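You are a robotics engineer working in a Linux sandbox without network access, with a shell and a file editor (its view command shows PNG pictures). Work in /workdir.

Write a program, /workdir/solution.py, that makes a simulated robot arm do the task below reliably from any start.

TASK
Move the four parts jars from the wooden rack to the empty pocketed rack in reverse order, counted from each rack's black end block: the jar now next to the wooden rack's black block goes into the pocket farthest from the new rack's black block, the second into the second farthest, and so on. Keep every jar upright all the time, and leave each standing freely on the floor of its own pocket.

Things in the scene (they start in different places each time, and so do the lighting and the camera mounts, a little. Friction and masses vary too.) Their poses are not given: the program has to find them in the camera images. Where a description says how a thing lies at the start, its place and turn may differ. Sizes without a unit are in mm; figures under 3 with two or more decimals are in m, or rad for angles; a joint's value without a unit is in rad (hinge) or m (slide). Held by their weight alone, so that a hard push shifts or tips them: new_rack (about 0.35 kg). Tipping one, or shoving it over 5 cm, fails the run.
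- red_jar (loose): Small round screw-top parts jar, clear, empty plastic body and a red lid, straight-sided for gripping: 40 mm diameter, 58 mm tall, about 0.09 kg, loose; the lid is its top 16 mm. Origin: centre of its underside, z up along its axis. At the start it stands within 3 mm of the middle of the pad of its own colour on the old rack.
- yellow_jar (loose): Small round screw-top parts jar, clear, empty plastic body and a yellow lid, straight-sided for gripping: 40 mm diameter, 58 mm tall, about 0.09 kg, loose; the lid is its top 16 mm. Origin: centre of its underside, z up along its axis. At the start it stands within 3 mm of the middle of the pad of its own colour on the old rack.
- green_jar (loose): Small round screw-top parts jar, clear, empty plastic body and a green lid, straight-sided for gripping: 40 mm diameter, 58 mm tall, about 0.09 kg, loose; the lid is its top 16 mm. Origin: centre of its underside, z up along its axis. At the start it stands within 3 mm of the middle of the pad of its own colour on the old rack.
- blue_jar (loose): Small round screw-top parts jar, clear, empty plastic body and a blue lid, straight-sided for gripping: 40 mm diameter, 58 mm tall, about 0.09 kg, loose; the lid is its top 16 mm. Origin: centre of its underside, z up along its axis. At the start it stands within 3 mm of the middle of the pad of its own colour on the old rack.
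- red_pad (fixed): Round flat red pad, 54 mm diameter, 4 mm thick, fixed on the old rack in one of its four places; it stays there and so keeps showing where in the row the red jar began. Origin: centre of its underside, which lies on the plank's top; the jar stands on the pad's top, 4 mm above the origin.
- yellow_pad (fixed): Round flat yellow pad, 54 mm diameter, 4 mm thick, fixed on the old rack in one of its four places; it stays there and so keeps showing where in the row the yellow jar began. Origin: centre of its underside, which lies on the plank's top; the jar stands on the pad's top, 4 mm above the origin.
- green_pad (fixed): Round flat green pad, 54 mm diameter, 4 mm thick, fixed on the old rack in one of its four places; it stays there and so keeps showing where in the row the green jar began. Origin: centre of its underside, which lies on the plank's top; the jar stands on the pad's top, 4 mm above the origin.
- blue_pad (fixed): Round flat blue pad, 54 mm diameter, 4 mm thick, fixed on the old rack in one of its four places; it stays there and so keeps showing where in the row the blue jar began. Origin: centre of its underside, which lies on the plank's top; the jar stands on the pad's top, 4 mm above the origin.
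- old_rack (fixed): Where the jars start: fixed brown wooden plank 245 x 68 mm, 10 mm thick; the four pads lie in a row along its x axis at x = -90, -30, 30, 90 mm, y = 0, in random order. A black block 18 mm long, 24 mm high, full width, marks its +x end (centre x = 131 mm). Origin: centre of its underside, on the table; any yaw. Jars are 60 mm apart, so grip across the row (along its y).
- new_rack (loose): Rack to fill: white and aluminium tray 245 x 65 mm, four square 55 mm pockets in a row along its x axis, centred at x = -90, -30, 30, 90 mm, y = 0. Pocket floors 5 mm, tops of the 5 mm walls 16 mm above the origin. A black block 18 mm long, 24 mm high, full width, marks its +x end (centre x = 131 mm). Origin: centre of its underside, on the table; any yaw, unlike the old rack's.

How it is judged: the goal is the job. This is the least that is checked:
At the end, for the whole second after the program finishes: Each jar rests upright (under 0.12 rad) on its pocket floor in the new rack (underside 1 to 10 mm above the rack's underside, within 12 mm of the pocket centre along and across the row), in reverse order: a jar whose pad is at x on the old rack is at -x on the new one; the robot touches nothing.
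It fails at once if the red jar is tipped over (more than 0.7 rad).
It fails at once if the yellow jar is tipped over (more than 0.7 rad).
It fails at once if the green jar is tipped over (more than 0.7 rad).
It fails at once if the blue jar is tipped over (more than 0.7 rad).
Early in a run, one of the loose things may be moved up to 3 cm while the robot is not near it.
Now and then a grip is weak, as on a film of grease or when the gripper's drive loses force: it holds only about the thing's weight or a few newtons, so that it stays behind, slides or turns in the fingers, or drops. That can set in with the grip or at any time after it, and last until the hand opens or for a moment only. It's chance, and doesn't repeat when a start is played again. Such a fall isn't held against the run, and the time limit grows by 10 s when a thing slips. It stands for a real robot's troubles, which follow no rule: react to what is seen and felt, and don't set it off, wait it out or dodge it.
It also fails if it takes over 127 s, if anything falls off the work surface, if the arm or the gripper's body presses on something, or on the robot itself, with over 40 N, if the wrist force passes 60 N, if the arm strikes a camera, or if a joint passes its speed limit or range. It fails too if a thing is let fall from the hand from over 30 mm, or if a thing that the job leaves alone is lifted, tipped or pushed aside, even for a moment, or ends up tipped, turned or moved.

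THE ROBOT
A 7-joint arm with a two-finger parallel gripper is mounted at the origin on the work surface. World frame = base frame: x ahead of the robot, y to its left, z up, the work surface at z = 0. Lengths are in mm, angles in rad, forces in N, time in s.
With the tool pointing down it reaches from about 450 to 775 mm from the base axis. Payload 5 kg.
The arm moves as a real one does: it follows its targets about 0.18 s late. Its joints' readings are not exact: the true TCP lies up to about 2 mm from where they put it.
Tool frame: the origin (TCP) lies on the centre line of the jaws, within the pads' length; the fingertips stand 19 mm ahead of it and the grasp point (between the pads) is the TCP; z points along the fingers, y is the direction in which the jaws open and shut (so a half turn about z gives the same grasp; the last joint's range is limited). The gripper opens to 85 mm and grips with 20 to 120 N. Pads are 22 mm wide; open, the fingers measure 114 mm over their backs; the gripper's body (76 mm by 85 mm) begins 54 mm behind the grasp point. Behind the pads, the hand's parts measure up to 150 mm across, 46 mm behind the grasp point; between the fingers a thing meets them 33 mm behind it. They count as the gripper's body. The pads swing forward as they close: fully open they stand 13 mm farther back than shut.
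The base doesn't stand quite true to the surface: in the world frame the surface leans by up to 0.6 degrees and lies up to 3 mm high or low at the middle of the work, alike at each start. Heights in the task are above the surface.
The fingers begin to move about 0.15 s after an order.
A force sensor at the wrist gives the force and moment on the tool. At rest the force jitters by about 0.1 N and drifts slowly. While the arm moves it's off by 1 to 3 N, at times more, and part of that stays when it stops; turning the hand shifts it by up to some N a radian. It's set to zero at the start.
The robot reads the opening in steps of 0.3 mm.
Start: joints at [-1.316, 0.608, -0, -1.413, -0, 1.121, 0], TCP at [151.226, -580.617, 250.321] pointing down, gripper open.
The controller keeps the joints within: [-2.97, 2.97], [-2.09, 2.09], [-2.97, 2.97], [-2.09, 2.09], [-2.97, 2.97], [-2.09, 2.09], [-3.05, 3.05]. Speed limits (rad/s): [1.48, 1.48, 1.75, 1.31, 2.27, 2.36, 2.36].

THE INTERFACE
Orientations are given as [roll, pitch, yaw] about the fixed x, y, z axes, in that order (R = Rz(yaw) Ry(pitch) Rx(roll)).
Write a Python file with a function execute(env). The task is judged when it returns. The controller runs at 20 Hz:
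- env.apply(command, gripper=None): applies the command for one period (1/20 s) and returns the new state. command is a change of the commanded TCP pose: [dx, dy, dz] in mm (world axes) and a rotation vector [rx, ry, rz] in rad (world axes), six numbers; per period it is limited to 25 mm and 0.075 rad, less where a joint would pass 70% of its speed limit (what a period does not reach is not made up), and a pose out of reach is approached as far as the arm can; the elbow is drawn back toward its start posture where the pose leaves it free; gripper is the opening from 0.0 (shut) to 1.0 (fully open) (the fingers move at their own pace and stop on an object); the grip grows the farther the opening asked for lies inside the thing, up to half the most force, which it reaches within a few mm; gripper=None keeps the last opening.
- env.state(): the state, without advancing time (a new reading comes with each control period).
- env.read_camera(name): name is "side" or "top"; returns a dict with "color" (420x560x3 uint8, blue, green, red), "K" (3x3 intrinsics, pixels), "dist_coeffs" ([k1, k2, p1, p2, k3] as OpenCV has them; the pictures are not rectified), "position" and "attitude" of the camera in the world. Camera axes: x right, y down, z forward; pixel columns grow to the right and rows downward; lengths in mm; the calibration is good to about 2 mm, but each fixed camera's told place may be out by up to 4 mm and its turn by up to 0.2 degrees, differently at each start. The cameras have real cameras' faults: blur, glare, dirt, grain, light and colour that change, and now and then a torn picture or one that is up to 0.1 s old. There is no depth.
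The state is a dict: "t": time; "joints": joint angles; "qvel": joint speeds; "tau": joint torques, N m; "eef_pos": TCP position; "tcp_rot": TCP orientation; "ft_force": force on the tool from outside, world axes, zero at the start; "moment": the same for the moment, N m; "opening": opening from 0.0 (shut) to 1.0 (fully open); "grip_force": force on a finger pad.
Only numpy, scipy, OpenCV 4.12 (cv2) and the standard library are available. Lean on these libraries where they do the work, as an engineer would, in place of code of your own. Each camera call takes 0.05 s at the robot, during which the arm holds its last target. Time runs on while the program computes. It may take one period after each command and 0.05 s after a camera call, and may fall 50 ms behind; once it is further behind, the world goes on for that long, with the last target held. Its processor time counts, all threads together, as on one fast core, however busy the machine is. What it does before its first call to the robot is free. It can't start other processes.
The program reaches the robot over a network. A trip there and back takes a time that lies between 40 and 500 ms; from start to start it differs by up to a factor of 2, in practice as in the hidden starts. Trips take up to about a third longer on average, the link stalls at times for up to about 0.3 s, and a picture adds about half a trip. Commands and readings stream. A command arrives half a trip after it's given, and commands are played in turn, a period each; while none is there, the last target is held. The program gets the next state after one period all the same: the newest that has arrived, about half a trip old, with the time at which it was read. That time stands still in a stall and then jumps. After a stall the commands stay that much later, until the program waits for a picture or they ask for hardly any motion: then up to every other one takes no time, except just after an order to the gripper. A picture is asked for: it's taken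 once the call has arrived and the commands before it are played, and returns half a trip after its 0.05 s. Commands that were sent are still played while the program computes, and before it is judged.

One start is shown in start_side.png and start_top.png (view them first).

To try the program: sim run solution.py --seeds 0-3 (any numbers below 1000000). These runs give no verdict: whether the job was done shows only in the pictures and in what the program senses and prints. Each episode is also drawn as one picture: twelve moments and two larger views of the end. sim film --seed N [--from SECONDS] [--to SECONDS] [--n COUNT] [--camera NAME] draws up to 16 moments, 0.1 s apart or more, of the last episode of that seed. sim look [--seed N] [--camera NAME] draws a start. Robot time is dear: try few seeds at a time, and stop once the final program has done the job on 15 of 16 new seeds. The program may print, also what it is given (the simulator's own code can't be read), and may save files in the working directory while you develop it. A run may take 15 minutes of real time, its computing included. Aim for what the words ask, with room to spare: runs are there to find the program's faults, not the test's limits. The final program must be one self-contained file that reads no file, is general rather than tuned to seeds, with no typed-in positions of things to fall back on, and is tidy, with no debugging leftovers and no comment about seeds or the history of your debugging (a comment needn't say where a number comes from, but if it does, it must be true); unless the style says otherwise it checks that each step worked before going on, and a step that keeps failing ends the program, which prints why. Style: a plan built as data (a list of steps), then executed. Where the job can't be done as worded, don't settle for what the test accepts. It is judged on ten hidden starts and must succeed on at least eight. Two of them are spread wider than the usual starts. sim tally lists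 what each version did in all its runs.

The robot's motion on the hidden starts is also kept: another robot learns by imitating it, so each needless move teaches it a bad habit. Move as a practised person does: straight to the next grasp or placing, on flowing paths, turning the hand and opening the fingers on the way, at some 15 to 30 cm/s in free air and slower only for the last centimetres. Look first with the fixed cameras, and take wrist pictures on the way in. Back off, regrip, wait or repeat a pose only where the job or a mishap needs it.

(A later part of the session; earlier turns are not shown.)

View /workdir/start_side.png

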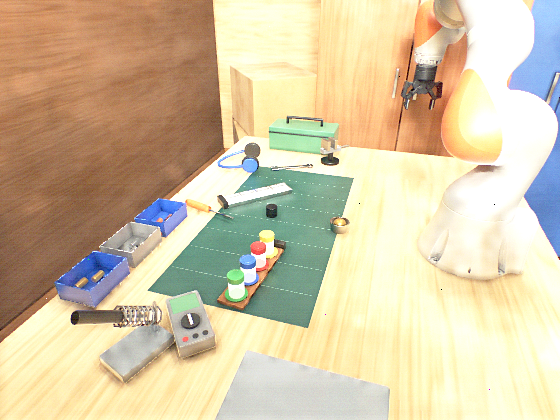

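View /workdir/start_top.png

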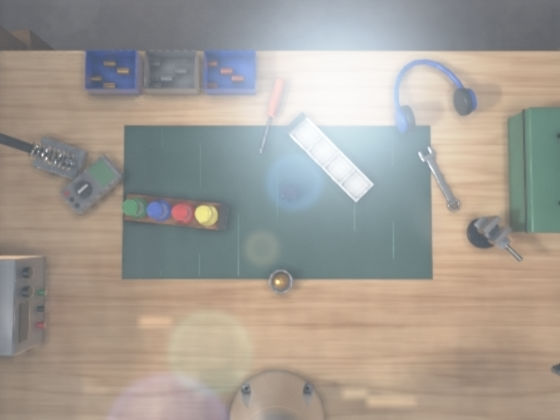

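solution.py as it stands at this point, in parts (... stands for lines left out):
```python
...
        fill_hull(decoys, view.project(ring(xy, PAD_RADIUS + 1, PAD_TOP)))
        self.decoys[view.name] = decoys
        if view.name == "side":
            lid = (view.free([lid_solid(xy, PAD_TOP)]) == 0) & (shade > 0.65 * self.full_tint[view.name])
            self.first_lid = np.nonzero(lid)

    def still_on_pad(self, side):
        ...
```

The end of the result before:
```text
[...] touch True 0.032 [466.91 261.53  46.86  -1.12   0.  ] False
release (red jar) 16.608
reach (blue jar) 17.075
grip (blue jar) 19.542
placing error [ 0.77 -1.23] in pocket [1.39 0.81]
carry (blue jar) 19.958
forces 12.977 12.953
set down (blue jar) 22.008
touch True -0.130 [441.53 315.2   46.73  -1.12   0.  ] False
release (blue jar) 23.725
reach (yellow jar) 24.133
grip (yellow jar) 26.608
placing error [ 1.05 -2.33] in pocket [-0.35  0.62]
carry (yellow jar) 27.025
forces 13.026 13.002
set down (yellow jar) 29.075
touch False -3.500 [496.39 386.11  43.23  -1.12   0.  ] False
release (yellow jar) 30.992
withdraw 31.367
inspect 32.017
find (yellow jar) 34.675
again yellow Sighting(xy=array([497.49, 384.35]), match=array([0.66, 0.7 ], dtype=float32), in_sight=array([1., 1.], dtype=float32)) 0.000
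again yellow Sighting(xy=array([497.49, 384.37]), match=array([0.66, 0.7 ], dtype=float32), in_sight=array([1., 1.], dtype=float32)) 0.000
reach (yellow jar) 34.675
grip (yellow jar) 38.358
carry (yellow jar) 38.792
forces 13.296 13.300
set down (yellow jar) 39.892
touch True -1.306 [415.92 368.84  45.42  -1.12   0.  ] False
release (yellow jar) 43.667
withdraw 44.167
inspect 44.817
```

```bash
cd /workdir/dev; python3 - <<'E'
from ed import *
rep("shade > 0.65 * self.full_tint[view.name])\n            self.first_lid","shade > 0.5 * self.full_tint[view.name])\n            self.first_lid")
save()
E
cd ..; python3 dev/t8.py; cat solution.py; python3 -m pyflakes solution.py; awk 'length>110' solution.py | wc -l
```

```bash
cd /workdir; sed -n 290,850p solution.py
```

```text
(False, 0) [0. 0. 0.] missed 0.0
(False, 15) [ 2. 15. 15.] missed 0.24
(False, 25) [ 2.3 25.  25. ] missed 0.32
(True, 0) [0. 0. 0.] missed 0.0
(True, 15) [ 5.2 15.  15. ] missed 0.38
(True, 25) [ 4.9 25.  25. ] missed 0.33
"""Move four jars from the wooden rack into the pocketed tray, in reverse order.

Lengths are in mm, angles in rad, forces in N.  A rack's pose is (x, y, yaw).
"""
import itertools
from collections import Counter, deque
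from dataclasses import dataclass, field
from functools import cached_property

import cv2
import numpy as np
from scipy.spatial.transform import Rotation

cv2.setNumThreads(1)

# ---------------------------------------------------------------- the things

COLOURS = ("red", "yellow", "green", "blue")
CAMERAS = ("top", "side")
SLOTS = np.array([-90.0, -30.0, 30.0, 90.0])
JAR_RADIUS, JAR_HEIGHT, LID_HEIGHT = 20.0, 58.0, 16.0
PAD_RADIUS, PAD_TOP, PLANK_TOP = 27.0, 14.0, 10.0
HALF_LENGTH, PLANK_HALF_WIDTH, TRAY_HALF_WIDTH = 122.5, 34.0, 32.5
POCKET_HALF_WIDTH, POCKET_FLOOR, WALL_TOP = 27.5, 5.0, 16.0
BLOCK_X, BLOCK_TOP = 131.0, 24.0
UP = np.array([0.0, 0.0, 1.0])
HALF_TURN = np.array([0.0, 0.0, np.pi])


class Failure(Exception):
    """A step did not work; the message says why."""


def heading(angle):
    return np.stack([np.cos(angle), np.sin(angle)], axis=-1)


def at_height(xy, z):
    xy = np.asarray(xy, float)
    return np.concatenate([xy, np.full(xy.shape[:-1] + (1,), z)], axis=-1)


def lattice(*axes):
    return np.stack(np.meshgrid(*axes, indexing="ij"), axis=-1)


def to_world(pose, points):
    """Rack-frame points (n, 3) in the world, for one pose or an array of poses."""
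    x, y, yaw = np.moveaxis(np.asarray(pose, np.float32)[..., None], -2, 0)
    px, py, pz = np.asarray(points, np.float32).T
    c, s = np.cos(yaw), np.sin(yaw)
    return np.stack(np.broadcast_arrays(x + c * px - s * py, y + s * px + c * py, pz), axis=-1)


def to_local(pose, xy):
    return heading(pose[2] + np.array([0, np.pi / 2])) @ (xy - pose[:2])


def slot_xy(pose, x):
    return pose[:2] + x * heading(pose[2])


def ring(xy, radius, z, count=24):
    return at_height(xy + radius * heading(np.arange(count) * 2 * np.pi / count), z)


def jar_solid(xy, bottom, margin=0.0):
    return np.vstack([ring(xy, JAR_RADIUS + margin, z) for z in (bottom - margin, bottom + JAR_HEIGHT + margin)])


def unit(vector):
    return vector / np.maximum(np.linalg.norm(vector, axis=-1, keepdims=True), 1e-9)


# ------------------------------------------------------------------ pictures

class View:
    """One calibrated picture, with the part of it that the robot hides."""

    def __init__(self, name, shot, links=()):
        self.name = name
        self.position = np.asarray(shot["position"], np.float32)
        self.axes = Rotation.from_euler("xyz", shot["attitude"]).as_matrix().astype(np.float32)
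        self.K = np.asarray(shot["K"], np.float32)
        picture = shot["color"]
        if np.any(shot["dist_coeffs"]):
            picture = cv2.undistort(picture, self.K, np.asarray(shot["dist_coeffs"]))
        self.image = cv2.GaussianBlur(picture.astype(np.float32), (3, 3), 0.6) + 4.0
        self.hidden = np.zeros(picture.shape[:2], np.uint8)
        circle = ring((0, 0), 1.0, 0.0, 12) @ self.axes.T
        for link in links:
            fill_hull(self.hidden, self.project(np.vstack([centre + r * circle for centre, r in link])))

    @cached_property
    def detail(self):
        """Brightness relative to its surroundings, which glare and shade leave much the same."""
        grey, clear = np.log(cv2.cvtColor(self.image, cv2.COLOR_BGR2GRAY)), 1.001 - self.hidden.astype(np.float32)
        total, weight = (cv2.GaussianBlur(a, (0, 0), 4) for a in (grey * clear, clear))
        return grey - total / weight

    def project(self, points):
        points = np.asarray(points, np.float32)
        matrix = self.K @ np.c_[self.axes.T, -self.position @ self.axes]
        pixels = cv2.perspectiveTransform(points.reshape(-1, 1, 3), matrix)
        return pixels.reshape(points.shape[:-1] + (2,))

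    def colours_at(self, points):
        return sample(self.image, self.project(points))

    def free(self, solids):
        """1 for the pixels that are clear of the robot and of these convex point sets, else 0."""
        mask = self.hidden.copy()
        for solid in solids:
            fill_hull(mask, self.project(solid))
        return 1 - cv2.dilate(mask, np.ones((3, 3), np.uint8)).astype(np.float32)

    def window(self, points, margin):
        """Top left pixel and index of the part of the picture around some points."""
        pixels, size = self.project(points), np.array(self.hidden.shape[::-1])
        low = np.clip(pixels.min(axis=0) - margin, 0, size - 8).astype(int)
        high = np.clip(pixels.max(axis=0) + margin, low + 8, size).astype(int)
        return low.astype(np.float32), np.s_[low[1]:high[1], low[0]:high[0]]

    def weight(self, xy):
        """How far to trust this camera, by direction, about a place on the table: (2, 2)."""
        ray = at_height(xy, 0.0) - self.position
        along = ray[:2] / np.linalg.norm(ray)
        return (np.eye(2) - np.outer(along, along)) * abs(ray[2] / np.linalg.norm(ray)) ** 0.5


def sample(image, pixels):
    """Bilinear samples at an (m, n, 2) array of pixels."""
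    return cv2.remap(image, pixels.astype(np.float32), None, cv2.INTER_LINEAR,
                     borderMode=cv2.BORDER_REPLICATE)


def fill_hull(mask, pixels):
    hull = cv2.convexHull(np.round(pixels * 16).astype(np.int32))
    cv2.fillConvexPoly(mask, hull, 1, shift=4)


def tint(bgr, colour):
    """How strongly pixels show a lid colour, whatever the exposure."""
    b, g, r = np.moveaxis(np.log(bgr), -1, 0)
    if colour == "red":
        return r - g - np.abs(g - b)
    if colour == "yellow":
        return np.minimum(r, g) - b - 0.7 * np.abs(r - g)
    if colour == "green":
        return g - np.maximum(r, b)
    return b - np.maximum(r, g)


def peaks(score, count, spacing):
    """Indices of the highest local maxima of a 2-D array."""
    rows, cols = np.nonzero(score >= cv2.dilate(score, np.ones((spacing, spacing), np.uint8)))
    best = np.argsort(-score[rows, cols])[:count]
    return rows[best], cols[best]


# ----------------------------------------------------------- finding the racks

MAP_STEP = 5.0
MAP = lattice(np.arange(150.0, 920.0, MAP_STEP), np.arange(-720.0, 720.0, MAP_STEP))
WITHIN_REACH = abs(np.linalg.norm(MAP, axis=2) - 575) < 295


def edge(start, end, count):
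    """Points along a straight edge, each followed by its direction: (count, 6)."""
    start, span = np.array(start, float), np.subtract(end, start)
    points = start + (np.arange(count)[:, None] + 0.75) / (count + 0.5) * span
    return np.hstack([points, np.tile(span / np.linalg.norm(span), (count, 1))])


def polygon_edges(corners, spacing):
    """Edge points of a polygon that runs anticlockwise as the camera sees it."""
    return np.vstack([edge(a, b, min(20, int(np.linalg.norm(b - a) / spacing)))
                      for a, b in zip(corners, np.roll(corners, -1, axis=0))])


def box(x_range, half_width, top):
    return lattice(x_range, [-half_width, half_width], [0.0, top]).reshape(-1, 3)


def poses_around(pose, step, shifts, turns):
    shift = step * np.arange(-shifts, shifts + 1)
    return pose + lattice(shift, shift, step / 100 * np.arange(-turns, turns + 1)).reshape(-1, 3)


def edge_strengths(view, poses, groups, free, gap):
    """Contrast and visibility of every edge point at each of some nearly equal poses.

    A group is (edges, contrast), where contrast(inside, outside) rates the two colours.
    """
    strengths, seen = [], []
    middle = poses.mean(axis=0)
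    for edges, contrast in groups:
        points = edges[:, :3]
        tail, head = (view.project(to_world(middle, p)) for p in (points, points + edges[:, 3:]))
        inward = gap * unit(head - tail)[:, ::-1] * np.float32([1, -1])
        pixels = view.project(to_world(poses, points))
        strengths.append(contrast(sample(view.image, pixels + inward), sample(view.image, pixels - inward)))
        seen.append(sample(free, pixels))
    return np.hstack(strengths), np.hstack(seen)


def colour_step(inside, outside, grey_weight):
    """The size of a change of colour, with a mere change of brightness counting less."""
    step = inside - outside
    return np.linalg.norm(step - (1 - grey_weight) * step.mean(axis=-1, keepdims=True), axis=-1)


def block_contrast(inside, outside):
    """The block is darker and less green than what lies around it; a shadow is only darker."""
    (_, green, red), (_, green_out, red_out) = (np.moveaxis(np.log(c), -1, 0) for c in (inside, outside))
    return np.clip(0.5 * (green_out - green) + (green_out - red_out) - (green - red), -0.4, 0.6)


@dataclass
class Fit:
    pose: np.ndarray
    score: float
    support: float  # share of the rim that lies on a clear edge


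class Rack:
    """The edge model of a rack, and how to fit it to a picture."""
    name, half_width, top = "", 0.0, 0.0

    def own_edges(self, view, pose, level):
        raise NotImplementedError

    def own_solids(self, pose):
        return []

    def rim(self):
        x, y = HALF_LENGTH, self.half_width
        return polygon_edges(at_height([(x, y), (-x, y), (-x, -y), (x, -y)], self.top), 6.5)

    def block_edges(self, view, pose):
        """The black block's silhouette against the table."""
        corners = box([BLOCK_X - 9, BLOCK_X + 9], self.half_width, BLOCK_TOP)
        hull = cv2.convexHull(view.project(to_world(pose, corners)), clockwise=True, returnPoints=False)
        edges = polygon_edges(corners[hull.ravel()], 5.0)
        body = to_world(pose, box([-HALF_LENGTH, HALF_LENGTH + 4], self.half_width + 3, self.top + 3))
        body = cv2.convexHull(view.project(body))
        pixels = view.project(to_world(pose, edges[:, :3])).tolist()
        return edges[[cv2.pointPolygonTest(body, p, False) < 0 for p in pixels]], block_contrast

    def block_evidence(self, view, pose, solids):
        """How clearly the black block shows at the +x end of a pose."""
        free = view.free([*solids, *self.own_solids(pose)])
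        strength, seen = edge_strengths(view, poses_around(pose, 1.5, 1, 0),
                                        [self.block_edges(view, pose)], free, 2.0)
        return np.max((strength * seen).sum(axis=1) / (seen.sum(axis=1) + 4))

    def fit(self, view, pose, solids, with_block):
        """Search for the nearby pose that fits best, coarse to fine."""
        spots = lattice(np.linspace(-110, 110, 23), np.linspace(-40, 40, 9), [self.top])
        level = np.percentile(view.colours_at(to_world([pose], spots.reshape(-1, 3))), 80)
        groups = self.own_edges(view, pose, level)
        if with_block:
            groups.append(self.block_edges(view, pose))
            if (view.position[:2] - pose[:2]) @ heading(pose[2]) > HALF_LENGTH:
                rim = groups[0][0]
                rim[rim[:, 0] == HALF_LENGTH, 2] = BLOCK_TOP
        start, weight = pose[:2], view.weight(pose[:2]) * (1.0 if with_block else 0.15)
        for step, shifts in ((3.0, 5), (1.5, 2), (0.5, 2)):
            poses = poses_around(pose, step, shifts, 2)
            free = view.free([*solids, *self.own_solids(pose)])
            strength, seen = edge_strengths(view, poses, groups, free, 1.5 if step > 2 else 1.0)
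            score = (np.arcsinh(strength / 0.1) * seen).sum(axis=1) / (seen.sum(axis=1) + 5)
            shift = poses[:, :2] - start
            best = np.argmax(score - 0.001 * ((shift @ weight) * shift).sum(axis=1))
            pose = poses[best]
        strength, seen = (a[best, :len(self.rim())] for a in (strength, seen))
        return Fit(pose, score[best], (strength > 0.08) @ seen / (seen.sum() + 1))

    def locate(self, views, guess, solids=()):
        """The rack's pose as each camera gives it, with +x toward the black block."""
        for _ in range(2):
            guess = self.fit(views[0], guess, solids, False).pose
        rough = [guess, self.fit(views[1], guess, solids, False).pose]
        lead = sum(self.block_evidence(view, pose, solids) - self.block_evidence(view, pose + HALF_TURN, solids)
                   for view, pose in zip(views, rough))

        def disagreement(fits):
            gap = fits[0].pose[:2] - fits[1].pose[:2]
            return gap @ views[1].weight(guess[:2]) @ gap

        fits = max(([self.fit(view, pose + HALF_TURN * (lead < 0), solids, True) for view in views]
                    for pose in rough), key=lambda f: f[0].score + f[1].score - 0.001 * disagreement(f))
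        if fits[0].support < 0.6 or fits[0].support + fits[1].support < 1.4:
            raise Failure(f"cannot find the {self.name}")
        if disagreement(fits) > 22 ** 2:
            raise Failure(f"the cameras disagree about the {self.name}")
        if abs(lead) < 0.04:
            raise Failure(f"cannot tell at which end the {self.name} has its black block")
        return {view.name: fit.pose for view, fit in zip(views, fits)}


class Plank(Rack):
    name, half_width, top = "wooden rack", PLANK_HALF_WIDTH, PLANK_TOP

    def own_edges(self, view, pose, level):
        def contrast(inside, outside):
            return 2 * colour_step(inside, outside, 0.4) / level

        pads = [polygon_edges(ring((x, 0), PAD_RADIUS, PAD_TOP - 2, 16), 10.0) for x in SLOTS]
        return [(np.vstack([self.rim(), *pads]), contrast)]

    def own_solids(self, pose):
        return [jar_solid(slot_xy(pose, x), PAD_TOP, -4.0) for x in SLOTS]


class Tray(Rack):
    name, half_width, top = "new rack", TRAY_HALF_WIDTH, WALL_TOP

    def own_edges(self, view, pose, level):
        def whiter(inside, outside):
            return np.maximum((inside - outside) @ np.float32([0.5, 0.2, 0.3]) / level, 0)

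        def rim_contrast(inside, outside):
            return np.maximum(whiter(inside, outside), colour_step(inside, outside, 0.2) / level)

        groups = [(self.rim(), rim_contrast)]
        sight = np.r_[to_local(pose, view.position[:2]), view.position[2]]
        if sight[2] < 0.8 * np.linalg.norm(sight):
            # Seen at a slant, the white floors stand out against the far walls.
            square = POCKET_HALF_WIDTH * np.array([(1, 1), (-1, 1), (-1, -1), (1, -1)])
            floors = np.vstack([polygon_edges(at_height(square + (x, 0), POCKET_FLOOR), 9.0) for x in SLOTS])
            at_rim = floors[:, :2] + sight[:2] / sight[2] * (WALL_TOP - POCKET_FLOOR)
            at_rim[:, 0] -= np.repeat(SLOTS, len(floors) // 4)
            groups.append((floors[abs(at_rim).max(axis=1) < POCKET_HALF_WIDTH - 1], whiter))
        return groups


def guess_row(view):
    """The likeliest row of four coloured spots: its merit, pose, and colours along +x."""
    image = view.colours_at(at_height(MAP, JAR_HEIGHT if view.name == "side" else 0.6 * JAR_HEIGHT))
    spots, scores = [], []
    for colour in COLOURS:
        shade = np.maximum(tint(cv2.GaussianBlur(image, (0, 0), 1), colour), 0)
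< truncated lines 350-823 >
    def follow(self, path, limit=CRUISE, last_speed=0.0, stop=lambda: False):
        """Move along a path; returns whether stop() cut it short."""
        ticks, self.speed = schedule(path, limit, self.speed, last_speed), 0.0
        for pose in ticks:
            self.command(pose)
            if stop():
                return True
        self.speed = last_speed
        return False

    def relieve(self):
        """Take back the travel that was ordered beyond a contact."""
        self.command(raised(self.pose, np.clip(self.state["eef_pos"][2] + 0.3 - self.pose[2], 0, 12)))

    def resync(self):
        """At rest, adopt the measured place if the controller has cut a move short."""
        if np.linalg.norm(self.state["eef_pos"] - self.pose[:3]) > 3:
            self.pose[:3] = self.state["eef_pos"]

    def hold(self, seconds, until=lambda: False):
        """Stay in place; returns whether until() came true in time."""
        self.speed = 0.0
        for _ in range(round(seconds / PERIOD)):
            self.command(self.pose)
            if until():
                return True
        return False


# -------------------------------------------------------------------- the job

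GRIP_HEIGHT = 40.0  # of the TCP above the jar's underside
HOVER = 45.0  # the hand comes straight down from this far above a grasp or a placing
TRAVEL_HEIGHT = 135.0  # a carried jar clears the others by over 20 mm
LOOKOUT_HEIGHT = 230.0
APPROACH_WIDTH, RELEASE_WIDTH = 68.0, 58.0
GRIP_WIDTH = 39.2  # a light grip: a jar that meets something slides before the wrist is overloaded
APPROACH_SPEED, FEEL_SPEED, TOUCH_SPEED = 110.0, 15.0, 7.0
MAX_FAILURES = 4


@dataclass(frozen=True)
class Step:
    action: str
    jar: Jar = None

    def __str__(self):
        return self.action.replace("_", " ") + (f" ({self.jar.colour} jar)" if self.jar else "")


def transfer(jar):
    return [Step(action, jar) for action in ("reach", "grip", "carry", "set_down", "release")]


FINISH = [Step("withdraw"), Step("inspect")]


class Mishap(Failure):
    """A failure that can be made good by moving this jar anew."""

    def __init__(self, message, jar):
        super().__init__(message)
        self.jar = jar


def choose_hold(hand, scene, jar):
    """The hand's yaw at the grasp, its yaw at the pocket, and its lean all the while.

    Best is a plumb hand that grips across both rows and turns little.  It leans where
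    a place is out of the plumb hand's reach, and turns aside where a jar is in the way.
    """
    turns = np.radians(np.arange(-180, 181, 10))
    leans = np.linspace(-0.45, 0.45, 19)
    others = np.array([other.xy for other in scene.jars if other is not jar])

    def options(xy, bottom, row):
        yaws = row + np.pi * np.round((np.arctan2(xy[1], xy[0]) - row) / np.pi) + turns
        poses = lattice(xy[:1], xy[1:], [bottom + GRIP_HEIGHT], yaws, leans)[0, 0, 0]
        reach, bearing = wrist_reach(poses)
        fingers = xy + np.array([-42, 42])[:, None, None] * heading(yaws + np.pi / 2)
        gap = np.linalg.norm(fingers[:, :, None] - others, axis=3).min(axis=(0, 2))
        cost = (3 * abs(np.sin(turns)) + 0.5 * np.maximum(48 - gap, 0))[:, None]
        cost = cost + 0.3 * np.maximum(0, np.maximum(WRIST_NEAR - reach, reach - WRIST_FAR))
        return yaws, cost + 20 * np.maximum(abs(poses[..., 3] - bearing) - 2.4, 0)

    pick_yaws, pick_cost = options(jar.xy, jar.bottom, (scene.plank if jar.bottom == PAD_TOP else scene.tray)[2])
    place_yaws, place_cost = options(scene.pocket(jar), POCKET_FLOOR, scene.tray[2])
    turning = 0.3 * abs(pick_yaws - hand[3])[:, None] + 0.6 * abs(pick_yaws[:, None] - place_yaws)
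    cost = pick_cost[:, None] + place_cost + turning[..., None] + 4 * abs(leans)
    pick, place, lean = np.unravel_index(np.argmin(cost), cost.shape)
    return pick_yaws[pick], place_yaws[place], leans[lean]


class Job:
    """The steps of the plan.  Each checks its own result and raises a Failure if it is bad."""

    def __init__(self, env):
        self.arm = Arm(env)
        self.scene = self.survey()
        self.placing = None  # of the jar being moved
        self.firm_force, self.has_slid = 0.0, False
        self.floor_offset = None  # felt height of the pocket floors less the nominal one

    def survey(self):
        for attempt in range(MAX_FAILURES):
            try:
                return Scene(self.arm.look())
            except Failure:
                if attempt == MAX_FAILURES - 1:
                    raise

    def plan(self):
        """All the steps, with the jars in the order that makes the shortest way."""
        def way(jars):
            stops = [self.arm.pose[:2]] + [xy for jar in jars for xy in (jar.xy, self.scene.pocket(jar))]
            return np.linalg.norm(np.diff(stops, axis=0), axis=1).sum()

        jars = min(self.scene.jars, self.scene.jars[::-1], key=way)
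        return [step for jar in jars for step in transfer(jar)] + FINISH

    def come_down(self, target, speeds, threshold, abort=lambda: False):
        """Go down to a pose at speeds given as {height: speed}; returns whether something was met."""
        arm = self.arm

        def stop():
            if arm.link_stalled():
                arm.hold(1.0, lambda: not arm.link_stalled())
            return arm.touching(threshold) or abort()

        if np.linalg.norm(target[:2] - arm.pose[:2]) > 4:
            arm.hold(PERIOD)
            arm.follow(line(arm.pose, np.r_[target[:2], arm.pose[2], target[3:]]))
        path = line(arm.pose, target)
        stopped = arm.follow(path, np.interp(path[:, 2], *zip(*speeds.items())), stop=stop)
        touched = arm.touching(threshold)
        if stopped:
            arm.relieve()
        return touched

    def rise(self, height):
        self.arm.follow(line(self.arm.pose, raised(self.arm.pose, max(height - self.arm.pose[2], 0))))

    def look_clear_of(self, xy):
        """Swing the arm out of both cameras' way to a place, and look."""
        arm = self.arm
        bearing = np.arctan2(xy[1], xy[0]) - 0.8
        turn = bearing - wrist_reach(arm.pose)[1]
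        if turn < -0.1:
            lookout = np.r_[560 * heading(bearing), LOOKOUT_HEIGHT, arm.pose[3] + turn, arm.pose[4]]
            arm.follow(arch(arm.pose, lookout, LOOKOUT_HEIGHT))
            arm.hold(0.15)
        return arm.look()

    def reach(self, jar):
        """Bring the open fingers around a jar, checking on the way in that it has not moved."""
        arm, scene = self.arm, self.scene

        def grasp():
            yaw, place_yaw, lean = choose_hold(arm.pose, scene, jar)
            self.placing = Placing(yaw, place_yaw)
            return np.r_[jar.xy, jar.bottom + GRIP_HEIGHT, yaw, lean]

        def open_on_the_way():
            if arm.pose[2] > PAD_TOP + JAR_HEIGHT:
                arm.jaws = APPROACH_WIDTH

        jar.placing = None
        hover = raised(grasp(), HOVER * (2 if arm.pose[2] >= LOOKOUT_HEIGHT else 1))
        arm.follow(arch(arm.pose, hover, TRAVEL_HEIGHT), last_speed=APPROACH_SPEED, stop=open_on_the_way)
        scene.track_jar(jar, arm.look(["side"]))
        target = grasp()
        if self.come_down(target, {target[2] + 40: APPROACH_SPEED, target[2] + 60: 180}, 8.0):
            raise Mishap("the fingers met something", jar)

    def grip(self, jar):
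        """Close on a jar, looking at the tray while the fingers move; a slack grip is taken again."""
        arm = self.arm
        for _ in range(2):
            arm.set_jaws(GRIP_WIDTH)
            jar.held = True
            self.scene.update(arm.look())
            if arm.hold(1.0, lambda: arm.state["grip_force"] > 8 and arm.opening < 2 * JAR_RADIUS + 2):
                arm.resync()
                self.firm_force, self.has_slid = arm.state["grip_force"], False
                return
            message = f"no firm grip ({arm.state['grip_force']:.0f} N at {arm.opening:.0f} mm)"
            self.let_go(jar)
        raise Mishap(message, jar)

    def starts_to_slide(self):
        """The pad force falls when a jar slides down in the fingers; true the first time it does."""
        if self.has_slid or self.arm.state["grip_force"] > self.firm_force - 0.6:
            return False
        self.has_slid = True
        return True

    def grip_is_gone(self):
        return self.arm.recent("grip_force", 3).max() < 0.1

    def check_held(self, jar):
        """If the pads feel nothing, close a little further to tell an empty hand from a slack one."""
        arm = self.arm
        if not self.grip_is_gone():
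            return
        lost_at = arm.state["eef_pos"][:2].copy()
        arm.set_jaws(GRIP_WIDTH - 4)
        if arm.hold(0.8, lambda: arm.opening < GRIP_WIDTH - 2):
            jar.held = False
            if np.linalg.norm(lost_at - jar.xy) > 30:
                jar.xy, jar.bottom = lost_at, 0.0
            raise Mishap("the jar slipped from the fingers", jar)
        arm.set_jaws(GRIP_WIDTH)

    def carry(self, jar):
        """Take a jar to above its pocket, checking on the way in that the tray has not moved."""
        arm, scene = self.arm, self.scene
        lift_off = arm.pose[2] + 3

        def lost():
            if arm.state["eef_pos"][2] < lift_off:
                self.firm_force = max(arm.state["grip_force"], 8)
            self.starts_to_slide()
            return self.grip_is_gone()

        def way():
            hover = np.r_[scene.aim(jar, self.placing), POCKET_FLOOR + GRIP_HEIGHT + HOVER,
                          self.placing.place_yaw, arm.pose[4]]
            return arch(arm.pose, hover, TRAVEL_HEIGHT)

        if arm.follow(way(), last_speed=APPROACH_SPEED, stop=lost):
            self.check_held(jar)
            arm.follow(way())
        if not scene.track_tray(arm.look(["side"])) and not any(other.placing for other in scene.jars):
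            if not scene.track_tray(self.look_clear_of(scene.tray[:2])):
                raise Failure("the new rack cannot be recognised any more")
            arm.follow(way(), last_speed=APPROACH_SPEED)

    def set_down(self, jar):
        """Lower a jar until it touches its pocket's floor, edging off a wall if it meets one."""
        arm, scene = self.arm, self.scene
        floor = POCKET_FLOOR + GRIP_HEIGHT + (self.floor_offset or 0.0)
        from_pad = jar.bottom == PAD_TOP
        doubt = 0.0 if from_pad and self.floor_offset is not None else 2.5
        feel_from = floor + WALL_TOP - POCKET_FLOOR + 3.5 + doubt
        xy = scene.aim(jar, self.placing)
        for _ in range(MAX_FAILURES):
            had_slid = self.has_slid
            if had_slid or not from_pad:
                feel_from = arm.pose[2]
            speeds = {floor + doubt - 0.5: TOUCH_SPEED, floor + doubt: FEEL_SPEED,
                      max(feel_from, floor + 5): FEEL_SPEED, max(feel_from, floor + 5) + 0.5: APPROACH_SPEED}
            target = np.r_[xy, floor - 3.5 - 2 * doubt, arm.pose[3:]]
            touched = self.come_down(target, speeds, 3.5, abort=self.starts_to_slide)
            self.check_held(jar)
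            height = arm.pose[2] - floor
            if height < 4 + doubt:
                if touched and from_pad and not self.has_slid:
                    self.floor_offset = arm.pose[2] - POCKET_FLOOR - GRIP_HEIGHT
                return
            if not touched:
                continue
            if had_slid:
                print(f"the {jar.colour} jar slid in the fingers and met the floor {height:.0f} mm early")
                return
            print(f"the {jar.colour} jar met a wall of its pocket")
            arm.hold(0.15)
            axes = heading(scene.tray[2] + np.arange(4) * np.pi / 2)
            xy = xy - 8 * axes[np.argmax(axes @ arm.contact_point())]
            if from_pad:
                self.placing.error = scene.pocket(jar) - xy
            self.rise(arm.pose[2] + 5)
            feel_from = arm.pose[2]
        raise Failure(f"the {jar.colour} jar does not go into its pocket")

    def let_go(self, jar):
        """Open the hand, and look at the other jars while the fingers move."""
        arm = self.arm
        arm.set_jaws(RELEASE_WIDTH)
        self.scene.update(arm.look())
        jar.held = False
        if not arm.hold(2.0, lambda: arm.opening > 2 * JAR_RADIUS + 5):
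            raise Failure("the fingers do not open")
        arm.resync()

    def release(self, jar):
        self.placing.xy = self.arm.pose[:2].copy()
        jar.xy, jar.bottom, jar.placing = self.scene.pocket(jar), POCKET_FLOOR, self.placing
        self.let_go(jar)

    def find(self, jar):
        """Find a jar after a mishap; the arm only moves aside if the jar has left its pad."""
        arm, scene = self.arm, self.scene
        arm.jaws = APPROACH_WIDTH
        if jar.bottom == PAD_TOP:
            self.rise(TRAVEL_HEIGHT)
            arm.hold(0.15)
            found = scene.search(jar, arm.look(["side"]), jar.xy, 30, PAD_TOP, pull=0.003)
            if found.clear() and np.linalg.norm(found.xy - jar.xy) < 9:
                return
        views = self.look_clear_of(jar.xy)
        for lost in [jar, *scene.update(views)]:
            if not scene.find_again(lost, views) and not scene.find_again(lost, arm.look()):
                raise Failure(f"the {lost.colour} jar is nowhere to be seen upright")

    def withdraw(self):
        self.rise(TRAVEL_HEIGHT)

    def inspect(self):
        """Check that every jar is in its pocket; a doubt is settled with the arm out of the way."""
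        scene = self.scene

        def misplaced(views):
            missing = scene.update(views)
            return [jar for jar in scene.jars if jar in missing or scene.off_centre(jar, jar.xy) > 11]

        wrong = misplaced(self.arm.look())
        if wrong:
            wrong = misplaced(self.look_clear_of(wrong[0].xy))
        if wrong:
            raise Mishap(f"the {wrong[0].colour} jar is not in its pocket", wrong[0])
        print("off the pockets' middles: "
              + ", ".join(f"{jar.colour} {scene.off_centre(jar, jar.xy):.0f} mm" for jar in scene.jars))


def run(job):
    """Work through the plan; after a mishap, that jar is found again and its transfer redone."""
    steps, mishaps = job.plan(), Counter()
    while steps:
        step = steps.pop(0)
        try:
            getattr(job, step.action)(*([step.jar] if step.jar else []))
        except Mishap as mishap:
            jar = mishap.jar
            mishaps[jar] += 1
            if mishaps[jar] == MAX_FAILURES:
                raise Failure(f"{step} keeps failing: {mishap}") from None
            print(f"{step}: {mishap}; trying again")
            others = [later for later in steps if later.jar not in (jar, None)]
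            steps = [Step("find", jar), *transfer(jar), *others, *FINISH]


def execute(env):
    try:
        run(Job(env))
        print("done: all four jars stand in their pockets")
    except Failure as failure:
        print(f"stopped: {failure}")
11
```

```text

        fits = max(([self.fit(view, pose + HALF_TURN * (lead < 0), solids, True) for view in views]
                    for pose in rough), key=lambda f: f[0].score + f[1].score - 0.001 * disagreement(f))
        if fits[0].support < 0.6 or fits[0].support + fits[1].support < 1.4:
            raise Failure(f"cannot find the {self.name}")
        if disagreement(fits) > 22 ** 2:
            raise Failure(f"the cameras disagree about the {self.name}")
        if abs(lead) < 0.04:
            raise Failure(f"cannot tell at which end the {self.name} has its black block")
        return {view.name: fit.pose for view, fit in zip(views, fits)}


class Plank(Rack):
    name, half_width, top = "wooden rack", PLANK_HALF_WIDTH, PLANK_TOP

    def own_edges(self, view, pose, level):
        def contrast(inside, outside):
            return 2 * colour_step(inside, outside, 0.4) / level

        pads = [polygon_edges(ring((x, 0), PAD_RADIUS, PAD_TOP - 2, 16), 10.0) for x in SLOTS]
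        return [(np.vstack([self.rim(), *pads]), contrast)]

    def own_solids(self, pose):
        return [jar_solid(slot_xy(pose, x), PAD_TOP, -4.0) for x in SLOTS]


class Tray(Rack):
    name, half_width, top = "new rack", TRAY_HALF_WIDTH, WALL_TOP

    def own_edges(self, view, pose, level):
        def whiter(inside, outside):
            return np.maximum((inside - outside) @ np.float32([0.5, 0.2, 0.3]) / level, 0)

        def rim_contrast(inside, outside):
            return np.maximum(whiter(inside, outside), colour_step(inside, outside, 0.2) / level)

        groups = [(self.rim(), rim_contrast)]
        sight = np.r_[to_local(pose, view.position[:2]), view.position[2]]
        if sight[2] < 0.8 * np.linalg.norm(sight):
            # Seen at a slant, the white floors stand out against the far walls.
            square = POCKET_HALF_WIDTH * np.array([(1, 1), (-1, 1), (-1, -1), (1, -1)])
            floors = np.vstack([polygon_edges(at_height(square + (x, 0), POCKET_FLOOR), 9.0) for x in SLOTS])
            at_rim = floors[:, :2] + sight[:2] / sight[2] * (WALL_TOP - POCKET_FLOOR)
            at_rim[:, 0] -= np.repeat(SLOTS, len(floors) // 4)
            groups.append((floors[abs(at_rim).max(axis=1) < POCKET_HALF_WIDTH - 1], whiter))
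        return groups


def guess_row(view):
    """The likeliest row of four coloured spots: its merit, pose, and colours along +x."""
    image = view.colours_at(at_height(MAP, JAR_HEIGHT if view.name == "side" else 0.6 * JAR_HEIGHT))
    spots, scores = [], []
    for colour in COLOURS:
        shade = np.maximum(tint(cv2.GaussianBlur(image, (0, 0), 1), colour), 0)
        blob = cv2.GaussianBlur(shade, (0, 0), 2.5) - cv2.blur(shade, (21, 21))
        blob *= WITHIN_REACH
        index = peaks(blob, 7, 9)
        spots.append(MAP[index])
        scores.append(blob[index] / blob.max())
    choices = np.array(list(itertools.product(range(7), repeat=4)))
    spots, scores = (np.array(a)[np.arange(4), choices] for a in (spots, scores))
    centre = spots.mean(axis=1)
    spread = spots - centre[:, None]
    axis = np.linalg.svd(spread)[2][:, 0]
    order = np.argsort(np.einsum("nij,nj->ni", spread, axis), axis=1)
    expected = SLOTS[np.argsort(order, axis=1)][..., None] * axis[:, None]
    misfit = np.linalg.norm(spread - expected, axis=2).mean(axis=1)
    merit = np.log(np.maximum(scores, 0.01)).mean(axis=1) - misfit / 10
    best = np.argmax(merit)
    pose = np.r_[centre[best], np.arctan2(axis[best, 1], axis[best, 0])]
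    return merit[best], pose, [COLOURS[i] for i in order[best]]


def guess_tray(views):
    """Rough pose of the tray-sized patch that is whiter than what lies all around it."""
    inner = [(x, s * 17, 0) for x in SLOTS for s in (-1, 1)] + [(s * 103, y, 0) for s in (-1, 1) for y in (-15, 15)]
    outer = [(x, s * 44, 0) for x in SLOTS for s in (-1, 1)] + [(s * 133, y, 0) for s in (-1, 1) for y in (-15, 15)]
    margin, (rows, cols) = 30, MAP.shape[:2]
    yaws = np.arange(0, np.pi, np.pi / 24)
    score = np.zeros((len(yaws), rows, cols), np.float32)
    for view in views:
        white = np.log(cv2.GaussianBlur(view.colours_at(at_height(MAP, WALL_TOP)), (0, 0), 1).min(axis=2))
        white = np.pad(white, margin, mode="edge") / 0.25
        for layer, yaw in zip(score, yaws):
            cells = np.round(to_world((0, 0, yaw), inner + outer) / MAP_STEP).astype(int) + margin
            shifted = [white[i:i + rows, j:j + cols] for i, j, _ in cells]
            for a, b in zip(shifted[:len(inner)], shifted[len(inner):]):
                layer += np.tanh(a - b) * (1.0 if view.name == "top" else 0.5)
    turn, row, col = np.unravel_index(np.argmax(score * WITHIN_REACH), score.shape)
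    return np.r_[MAP[row, col], yaws[turn]]


# ------------------------------------------------------------ finding the jars

def lid_solid(xy, bottom):
    top = bottom + JAR_HEIGHT
    return np.vstack([ring(xy, JAR_RADIUS, z) for z in (top - LID_HEIGHT, top)])


def coverage(pixels, shape):
    """How much of each pixel of an array the convex hull of some points covers."""
    zoom = 4
    fine = np.zeros((shape[0] * zoom, shape[1] * zoom), np.uint8)
    fill_hull(fine, (pixels + 0.5) * zoom - 0.5)
    return cv2.resize(fine.astype(np.float32), shape[::-1], interpolation=cv2.INTER_AREA)


def square_grid(reach, step):
    axis = step * np.arange(-(reach // step), reach // step + 1)
    return lattice(axis, axis)


@dataclass
class Placing:
    """How the hand put a jar into its pocket, and how far from the hand's place it ended up."""
    pick_yaw: float
    place_yaw: float
    xy: np.ndarray = None
    error: np.ndarray = None
    seen: bool = False  # the error was seen from above, not just felt at a wall


@dataclass(eq=False)
class Jar:
    colour: str
    pad: float  # x of its pad on the wooden rack; its pocket is at -pad on the tray
    xy: np.ndarray
    bottom: float = PAD_TOP
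    held: bool = False
    placing: Placing = None  # once it is in its pocket
    full_tint: dict = field(default_factory=dict)  # by camera
    decoys: dict = field(default_factory=dict)  # by camera: pixels of other things of its colour
    first_lid: tuple = None

    def learn_looks(self, view, xy):
        """Note the lid's colour, and what else has it, while the jar is seen on its pad at xy."""
        shade = tint(view.image, self.colour)
        on_lid = sample(shade, view.project(ring(xy, 9.0, PAD_TOP + JAR_HEIGHT - 4))[None])
        self.full_tint[view.name] = max(float(np.median(on_lid)), 0.12)
        decoys = (cv2.blur(shade, (3, 3)) > 0.55 * self.full_tint[view.name]).astype(np.uint8)
        decoys[view.free([jar_solid(xy, PAD_TOP, 12.0)]) == 0] = 0
        fill_hull(decoys, view.project(ring(xy, PAD_RADIUS + 1, PAD_TOP)))
        self.decoys[view.name] = decoys
        if view.name == "side":
            lid = (view.free([lid_solid(xy, PAD_TOP)]) == 0) & (shade > 0.5 * self.full_tint[view.name])
            self.first_lid = np.nonzero(lid)

    def still_on_pad(self, side):
        """Whether the pixels that showed the lid in the first side picture still do."""
        faded = tint(side.image[self.first_lid], self.colour) < 0.35 * self.full_tint[side.name]
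        return self.bottom == PAD_TOP and np.sum(faded & (side.hidden[self.first_lid] == 0)) < 0.1 * len(faded)

    def colour_evidence(self, view, places, bottom, free):
        """For a grid of places: the share of the lid that shows its colour less the share
        that does not, and the share that can be judged at all."""
        middle, level = places.mean(axis=(0, 1)), bottom + JAR_HEIGHT - LID_HEIGHT / 2
        centres = at_height(places, level)
        corner, window = view.window(centres.reshape(-1, 3), 16)
        shade, full = tint(view.image[window], self.colour), self.full_tint[view.name]
        ground = np.clip(np.median(shade), 0, 0.4 * full)
        votes = np.clip(((shade - ground) / (full - ground) - 0.4) * 4, -1, 1)
        free = free[window] * (1 - self.decoys[view.name][window])
        outline = view.project(lid_solid(middle, bottom)) - view.project(at_height(middle, level))
        kernel = coverage(outline + 15, (31, 31))
        sums = cv2.filter2D(np.dstack([votes * free, free]).astype(np.float32), -1, kernel / kernel.sum())
        return np.moveaxis(sample(sums, view.project(centres) - corner), -1, 0)

    def edge_evidence(self, view, places, bottom, free):
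        """For a small grid of places: how sharply the lid's outline shows."""
        middle = places.mean(axis=(0, 1))
        solid = lid_solid(middle, bottom)
        solid = solid[cv2.convexHull(view.project(solid), returnPoints=False).ravel()]
        outward = unit(view.project(solid) - view.project(solid.mean(axis=0)))
        pixels = view.project(solid + at_height(places - middle, 0.0).reshape(-1, 1, 3))
        inside, outside = (tint(sample(view.image, pixels + side * outward), self.colour) for side in (-1, 1))
        step = (np.maximum(inside, 0) - np.maximum(outside, 0)) / self.full_tint[view.name]
        seen = sample(free * (1 - self.decoys[view.name]), pixels)
        return (np.clip(step, 0, 0.7) * seen).mean(axis=1).reshape(places.shape[:2])


# ------------------------------------------------------------------ the scene

TRAY_SPOTS = at_height(lattice(np.arange(-134.0, 143.0, 4.0), np.arange(-44.0, 45.0, 4.0)), 13.0).reshape(-1, 3)


@dataclass
class Sighting:
    xy: np.ndarray
    match: np.ndarray  # by camera: see Jar.colour_evidence
    in_sight: np.ndarray

    def clear(self):
        """Whether this is a standing jar's lid: a whole disc from above, or fair in every view."""
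        if len(self.match) > 1 and self.match[0] > 0.45:
            return True
        return self.match.sum() > 0.22 and np.all(self.match > 0.45 * self.in_sight - 0.25)


def fuse(views, poses):
    """One pose from each camera's; heading and distance are poor from the side."""
    weights = [view.weight(poses["top"][:2]) for view in views]
    xy = np.linalg.solve(sum(weights), sum(w @ poses[v.name][:2] for v, w in zip(views, weights)))
    return np.r_[xy, poses["top"][2]]


class Scene:
    """Where the racks and jars are, found at the start and kept up to date."""

    def __init__(self, views):
        _, guess, colours = max((guess_row(view) for view in views), key=lambda row: row[0])
        plank_seen = Plank().locate(views, guess)
        self.plank = fuse(views, plank_seen)
        if np.cos(self.plank[2] - guess[2]) < 0:
            colours.reverse()
        self.jars = [Jar(colour, x, slot_xy(self.plank, x)) for colour, x in zip(colours, SLOTS)]
        tray_seen = Tray().locate(views, guess_tray(views), self.jar_solids())
        self.tray = fuse(views, tray_seen)

        # What each camera adds to a place, near the wooden rack and near the tray.
        self.plank_bias = {name: pose[:2] - self.plank[:2] for name, pose in plank_seen.items()}
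        self.tray_bias = {name: pose[:2] - self.tray[:2] for name, pose in tray_seen.items()}
        self.tray_looks = {view.name: self.tray_patch(view, self.tray[None], 1) for view in views}
        for jar in self.jars:
            for view in views:
                jar.learn_looks(view, jar.xy + self.plank_bias[view.name])
        lids = [self.search(jar, views[1:], jar.xy, 15, PAD_TOP).xy - jar.xy for jar in self.jars]
        self.plank_bias["side"] += np.median(lids, axis=0)

    def pocket(self, jar):
        return slot_xy(self.tray, -jar.pad)

    def aim(self, jar, placing):
        """Where the hand should go to put a jar in the middle of its pocket.

        The cameras' offset from the robot counts twice: at the tray, and at the grasp, where
        it leaves the jar off-centre along the pads.  It is estimated from the jars placed so far.
        """
        def effect(p):
            in_hand = -np.outer(heading(p.place_yaw), heading(p.pick_yaw))
            return np.hstack([3.0 * (np.eye(2) + in_hand), 1.5 * np.eye(2), 1.5 * in_hand])

        known = [j.placing for j in self.jars if j.placing and j.placing.error is not None]
        if not known:
            return self.pocket(jar)
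        effects, errors = np.vstack([effect(p) for p in known]), np.hstack([p.error for p in known])
        offsets = np.linalg.solve(effects.T @ effects + 1.3 ** 2 * np.eye(6), effects.T @ errors)
        return self.pocket(jar) - effect(placing) @ offsets

    def off_centre(self, jar, xy):
        """How far a place is from the middle of a jar's pocket, along or across the row."""
        return abs(to_local(self.tray, xy) + [jar.pad, 0]).max()

    def support(self, xy):
        """The height of what a jar at this place stands on."""
        if min(np.linalg.norm(xy - slot_xy(self.plank, x)) for x in SLOTS) < PAD_RADIUS + 8:
            return PAD_TOP
        if np.all(abs(to_local(self.tray, xy)) < [HALF_LENGTH, TRAY_HALF_WIDTH]):
            in_pocket = min(self.off_centre(jar, xy) for jar in self.jars) < 16
            return POCKET_FLOOR if in_pocket else WALL_TOP
        return 0.0

    def jar_solids(self):
        return [jar_solid(jar.xy, jar.bottom, 3.0) for jar in self.jars if not jar.held]

    def bias(self, view, xy):
        to_plank, to_tray = (min(np.sum((xy - slot_xy(rack, x)) ** 2) for x in SLOTS)
                             for rack in (self.plank, self.tray))
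        return (self.plank_bias[view.name] * to_tray + self.tray_bias[view.name] * to_plank) / (to_plank + to_tray)

    def update(self, views):
        """Follow whatever is in sight; returns the jars that are plainly not where they were."""
        missing = [jar for jar in self.jars if not jar.held and not self.track_jar(jar, views)]
        self.track_tray(views)
        return missing

    def tray_patch(self, view, poses, stride):
        """Brightness and visibility of spots on and around the tray, for each of some poses."""
        pixels = view.project(to_world(poses + [*self.tray_bias[view.name], 0], TRAY_SPOTS[::stride]))
        return sample(view.detail, pixels), sample(view.free(self.jar_solids()), pixels)

    def tray_likeness(self, views, poses, stride):
        """Correlation with the tray's first pictures at some poses, and the share in sight."""
        likeness = in_sight = 0.0
        for view in views:
            now, seen = self.tray_patch(view, poses, stride)
            then, seen_then = (a[:, ::stride] for a in self.tray_looks[view.name])
            seen = seen * seen_then + 1e-6
            now, then = (a - (a * seen).sum(axis=1, keepdims=True) / seen.sum(axis=1, keepdims=True)
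                         for a in (now, then))
            likeness += (unit(now * seen) * unit(then * seen)).sum(axis=1) * seen.mean(axis=1)
            in_sight += seen.mean(axis=1)
        return likeness / in_sight, in_sight

    def track_tray(self, views):
        """Bring the tray's pose up to date; returns whether the tray was recognised."""
        (before,), (in_sight,) = self.tray_likeness(views, self.tray[None], 1)
        if in_sight < 0.25 or before > 0.95:
            return in_sight >= 0.25
        pose, may_turn = self.tray, in_sight > 0.7
        for step, shifts, turns, stride in ((4.0, 9, 3, 7), (2.0, 2, 1, 3), (0.7, 2, 1, 1)):
            poses = poses_around(pose, step, shifts, turns * may_turn)
            likeness, _ = self.tray_likeness(views, poses, stride)
            pose = poses[np.argmax(likeness - 0.5 * abs(poses[:, 2] - self.tray[2]))]
        if likeness.max() < 0.55:
            return False
        if 1 - before > 1.8 * (1 - likeness.max()):
            print(f"the new rack has moved by {np.linalg.norm(pose[:2] - self.tray[:2]):.0f} mm")
            self.tray = pose
        return True

    def search(self, jar, views, centre, reach, bottom, pull=0.0):
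        """The best place for a jar's lid within reach of a centre, to which it is drawn by pull."""
        sights = []
        for view in views:
            bias, distance = self.bias(view, centre), np.linalg.norm(centre - view.position[:2])
            in_front = [lid_solid(other.xy + bias, other.bottom - 2) for other in self.jars
                        if other is not jar and not other.held
                        and np.linalg.norm(other.xy - view.position[:2]) < distance]
            sights.append((view, bias, view.free(in_front)))
        places = centre + square_grid(reach, 2.0)
        evidence = np.array([jar.colour_evidence(v, places + bias, bottom, free) for v, bias, free in sights])
        score = evidence[:, 0].sum(axis=0) - pull * np.linalg.norm(places - centre, axis=2)
        row, col = np.unravel_index(np.argmax(score), score.shape)
        places = places[row, col] + square_grid(6, 1.0)
        score = sum(jar.colour_evidence(v, places + bias, bottom, free)[0]
                    + jar.edge_evidence(v, places + bias, bottom, free) for v, bias, free in sights)
        weights = np.exp((score - score.max()) / 0.03)
        return Sighting(np.tensordot(weights, places, 2) / weights.sum(), *evidence[:, :, row, col].T)

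    def track_jar(self, jar, views):
        """Bring a jar's place up to date; returns False if it is plainly no longer near it.

        Small shifts are only taken from the top camera, and only away from the jar's pad.
        """
        if jar.still_on_pad(views[-1]):
            return True
        here = self.search(jar, views, jar.xy, 0, jar.bottom)
        found = self.search(jar, views, jar.xy, 38, jar.bottom, pull=0.003)
        if not found.clear():
            return here.match.sum() > -0.5
        if len(views) > 1 and found.in_sight[0] > 0.8:
            jar.xy = found.xy
            if jar.placing and not jar.placing.seen and np.linalg.norm(jar.xy - jar.placing.xy) < 15:
                jar.placing.error, jar.placing.seen = jar.xy - jar.placing.xy, True
        elif found.match.sum() > here.match.sum() + 0.15 and np.linalg.norm(found.xy - jar.xy) > 10:
            print(f"the {jar.colour} jar has moved by {np.linalg.norm(found.xy - jar.xy):.0f} mm")
            jar.xy = found.xy
        return True

    def find_again(self, jar, views):
        """Look all around the place where a jar was lost; returns whether it stands there."""
        found = self.search(jar, views, jar.xy, 200, max(jar.bottom, POCKET_FLOOR), pull=0.0005)
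        bottom = self.support(found.xy)
        found = self.search(jar, views, found.xy, 30, bottom)
        if found.clear():
            jar.xy, jar.bottom = found.xy, bottom
        return found.clear()


# -------------------------------------------------------------------- the arm
# A hand pose is (x, y, z, yaw, lean): the hand points down, leant about its closing axis.

PERIOD = 0.05
SHOULDER_HEIGHT, UPPER_ARM, FOREARM, HAND_LENGTH = 360.0, 420.0, 400.0, 280.0
WRIST_NEAR, WRIST_FAR = 432.0, 770.0  # comfortable distances from shoulder to wrist
FULL_OPENING, SENSOR_TO_TCP = 85.0, 210.0
CRUISE, ACCELERATION = 280.0, 900.0
YAW_RATE, LEAN_RATE = 1.25, 0.4
JOINT_RATES = 0.58 * np.array([1.48, 1.48, 1.31, 2.27, 2.36, 2.36])


def hand_rotation(pose):
    return Rotation.from_euler("xyz", [np.pi, pose[4], pose[3]])


def wrist_reach(poses):
    """Distance and bearing of the wrist from the shoulder."""
    yaw, lean = poses[..., 3], poses[..., 4]
    xy = poses[..., :2] + HAND_LENGTH * np.sin(lean)[..., None] * heading(yaw)
    z = poses[..., 2] + HAND_LENGTH * np.cos(lean) - SHOULDER_HEIGHT
    return np.hypot(np.linalg.norm(xy, axis=-1), z), np.arctan2(xy[..., 1], xy[..., 0])


def joint_angles(poses):
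    """Joints 1, 2 and 4 to 7 along a path, with the elbow up."""
    reach, bearing = wrist_reach(poses)
    rise = poses[:, 2] + HAND_LENGTH * np.cos(poses[:, 4]) - SHOULDER_HEIGHT
    elbow = np.arccos(np.clip((reach ** 2 - UPPER_ARM ** 2 - FOREARM ** 2) / (2 * UPPER_ARM * FOREARM), -1, 1))
    shoulder = np.arccos(rise / reach) - np.arcsin(FOREARM * np.sin(elbow) / reach)
    hand = Rotation.from_euler("YZY", np.c_[-shoulder - elbow, poses[:, 3] - bearing, poses[:, 4] + np.pi])
    return np.unwrap(np.c_[bearing, shoulder, -elbow, hand.as_euler("ZYZ")], axis=0)


def raised(pose, height):
    return pose + [0, 0, height, 0, 0]


def smoothstep(u):
    u = np.clip(u, 0, 1)
    return u * u * (3 - 2 * u)


def arch(start, end, height):
    """Poses that go up, across at a height and down again, with rounded corners."""
    span = np.linalg.norm(end[:2] - start[:2]) + 1e-6
    height = max(height, start[2], end[2])
    t = np.linspace(0, 1, 40)

    def corner(z):
        rise = height - z
        bend = min(rise, max(45.0, rise - 45.0))
        width = min(1.6 * bend / span, 0.5)
        return (np.r_[0 * t, width * t ** 2],
                np.r_[z + (rise - bend) * t, height - bend * (1 - t) ** 2])

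    (out, up), (back, down) = corner(start[2]), corner(end[2])
    progress = np.r_[out, np.linspace(out[-1], 1 - back[-1], 80), 1 - back[::-1]]
    poses = start + progress[:, None] * (end - start)
    poses[:, 2] = np.r_[up, np.full(80, height), down[::-1]]
    swerve = 4 * (progress * (1 - progress))[:, None] * unit(start[:2] + end[:2])
    while wrist_reach(poses)[0].min() < min(WRIST_NEAR, *wrist_reach(poses[progress % 1 == 0])[0]) - 3:
        poses[:, :2] += 5 * swerve
    return poses


def line(start, end):
    """Poses straight down or up, with any sideways correction made in the first half."""
    t = np.linspace(0, 1, 120)
    poses = start + smoothstep(2 * t)[:, None] * (end - start)
    poses[:, 2] = start[2] + t * (end[2] - start[2])
    return poses


def schedule(poses, limit, first_speed, last_speed):
    """One pose per period along a path, as fast as the limits on hand and joints allow."""
    angles = joint_angles(poses) / JOINT_RATES
    angles = np.c_[angles, poses[:, 3:] / [YAW_RATE, LEAN_RATE]]
    points = poses * [1, 1, 1, 60, 60]
    keep = np.r_[True, np.linalg.norm(np.diff(points, axis=0), axis=1) > 1e-4]
    if keep.sum() < 3:
        return poses[-1:]
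    speed = np.broadcast_to(limit, len(poses))[keep].astype(float)
    poses, steps = poses[keep], np.diff(points[keep], axis=0)
    length = np.linalg.norm(steps, axis=1)
    bend = np.linalg.norm(np.diff(unit(steps), axis=0), axis=1) / (length[1:] + length[:-1]) * 2
    speed[1:] = np.minimum(speed[1:], length / (abs(np.diff(angles[keep], axis=0)).max(axis=1) + 1e-9))
    speed[1:-1] = np.minimum(speed[1:-1], np.sqrt(ACCELERATION / (bend + 1e-9)))
    speed[0], speed[-1] = first_speed, min(speed[-1], last_speed)
    gain = 2 * ACCELERATION * np.r_[0, np.cumsum(length)]
    speed = np.sqrt((speed ** 2 + abs(gain[:, None] - gain)).min(axis=1))
    times = np.r_[0, np.cumsum(2 * length / (speed[1:] + speed[:-1]))]
    ticks = np.linspace(0, times[-1], int(np.ceil(times[-1] / PERIOD)) + 1)[1:]
    return np.stack([np.interp(ticks, times, column) for column in poses.T], axis=1)


def robot_links(state):
    """The robot's parts, each the hull of two spheres (centre, radius)."""
    swing, pitch = state["joints"][:2]
    tcp = np.asarray(state["eef_pos"])
    _, across, along = Rotation.from_euler("xyz", state["tcp_rot"]).as_matrix().T
    shoulder = SHOULDER_HEIGHT * UP
    elbow = shoulder + UPPER_ARM * np.r_[np.sin(pitch) * heading(swing), np.cos(pitch)]
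    chain = [(0 * UP, 140), (shoulder, 120), (elbow, 115), (tcp - HAND_LENGTH * along, 95),
             (tcp - 160 * along, 55), (tcp - 75 * along, 45)]
    links = list(zip(chain, chain[1:]))
    for side in (-across, across):
        pad = tcp + (state["opening"] * FULL_OPENING / 2 + 7) * side
        links += [((tcp + 50 * side - 55 * along, 27), (pad - 20 * along, 16)),
                  ((pad - 20 * along, 14), (pad + 8 * along, 14))]
    return links


class Arm:
    """Streams hand poses to the robot and keeps what it senses."""

    def __init__(self, env):
        self.env = env
        self.states = deque([env.state()], maxlen=12)
        _, lean, yaw = self.state["tcp_rot"]
        self.pose = np.r_[self.state["eef_pos"], yaw, lean]
        self.rotation = Rotation.from_euler("xyz", self.state["tcp_rot"])
        self.speed = 0.0
        self.jaws = FULL_OPENING

    @property
    def state(self):
        return self.states[-1]

    @property
    def opening(self):
        return self.state["opening"] * FULL_OPENING

    def recent(self, key, count):
        return np.array([state[key] for state in self.states])[-count:]

    def link_stalled(self):
        return np.ptp(self.recent("t", 3)) == 0

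    def touching(self, threshold):
        """Whether the upward force on the hand has just risen by more than a threshold."""
        force = self.recent("ft_force", 10)[:, 2]
        return force[-1] - np.median(force) > threshold

    def contact_point(self):
        """Where, beside the hand's axis, the last contact pressed on the held jar's underside."""
        force, moment = (a - np.median(a[:4], axis=0) for a in (self.recent("ft_force", 10), self.recent("moment", 10)))
        pressed = force[:, 2] >= force[:, 2].max() / 3
        (fx, fy, fz), (mx, my, _) = force[pressed].sum(axis=0), 1000 * moment[pressed].sum(axis=0)
        lever = self.rotation.apply(SENSOR_TO_TCP * UP) - GRIP_HEIGHT * UP
        return np.array([lever[2] * fx - my, lever[2] * fy + mx]) / max(fz, 1.0) - lever[:2]

    def look(self, cameras=CAMERAS):
        views = []
        for name in cameras:
            before = self.env.state()
            shot = self.env.read_camera(name)
            views.append(View(name, shot, robot_links(before) + robot_links(self.env.state())))
        return views

    def command(self, pose):
        rotation = hand_rotation(pose)
        change = np.r_[pose[:3] - self.pose[:3], (rotation * self.rotation.inv()).as_rotvec()]
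        self.states.append(self.env.apply(change, gripper=self.jaws / FULL_OPENING))
        self.pose, self.rotation = pose.copy(), rotation

    def set_jaws(self, width):
        self.jaws = width
        self.command(self.pose)

    def follow(self, path, limit=CRUISE, last_speed=0.0, stop=lambda: False):
        """Move along a path; returns whether stop() cut it short."""
        ticks, self.speed = schedule(path, limit, self.speed, last_speed), 0.0
        for pose in ticks:
            self.command(pose)
            if stop():
                return True
        self.speed = last_speed
        return False

    def relieve(self):
        """Take back the travel that was ordered beyond a contact."""
        self.command(raised(self.pose, np.clip(self.state["eef_pos"][2] + 0.3 - self.pose[2], 0, 12)))

    def resync(self):
        """At rest, adopt the measured place if the controller has cut a move short."""
        if np.linalg.norm(self.state["eef_pos"] - self.pose[:3]) > 3:
            self.pose[:3] = self.state["eef_pos"]

    def hold(self, seconds, until=lambda: False):
        """Stay in place; returns whether until() came true in time."""
        self.speed = 0.0
        for _ in range(round(seconds / PERIOD)):
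            self.command(self.pose)
            if until():
                return True
        return False


# -------------------------------------------------------------------- the job

GRIP_HEIGHT = 40.0  # of the TCP above the jar's underside
```

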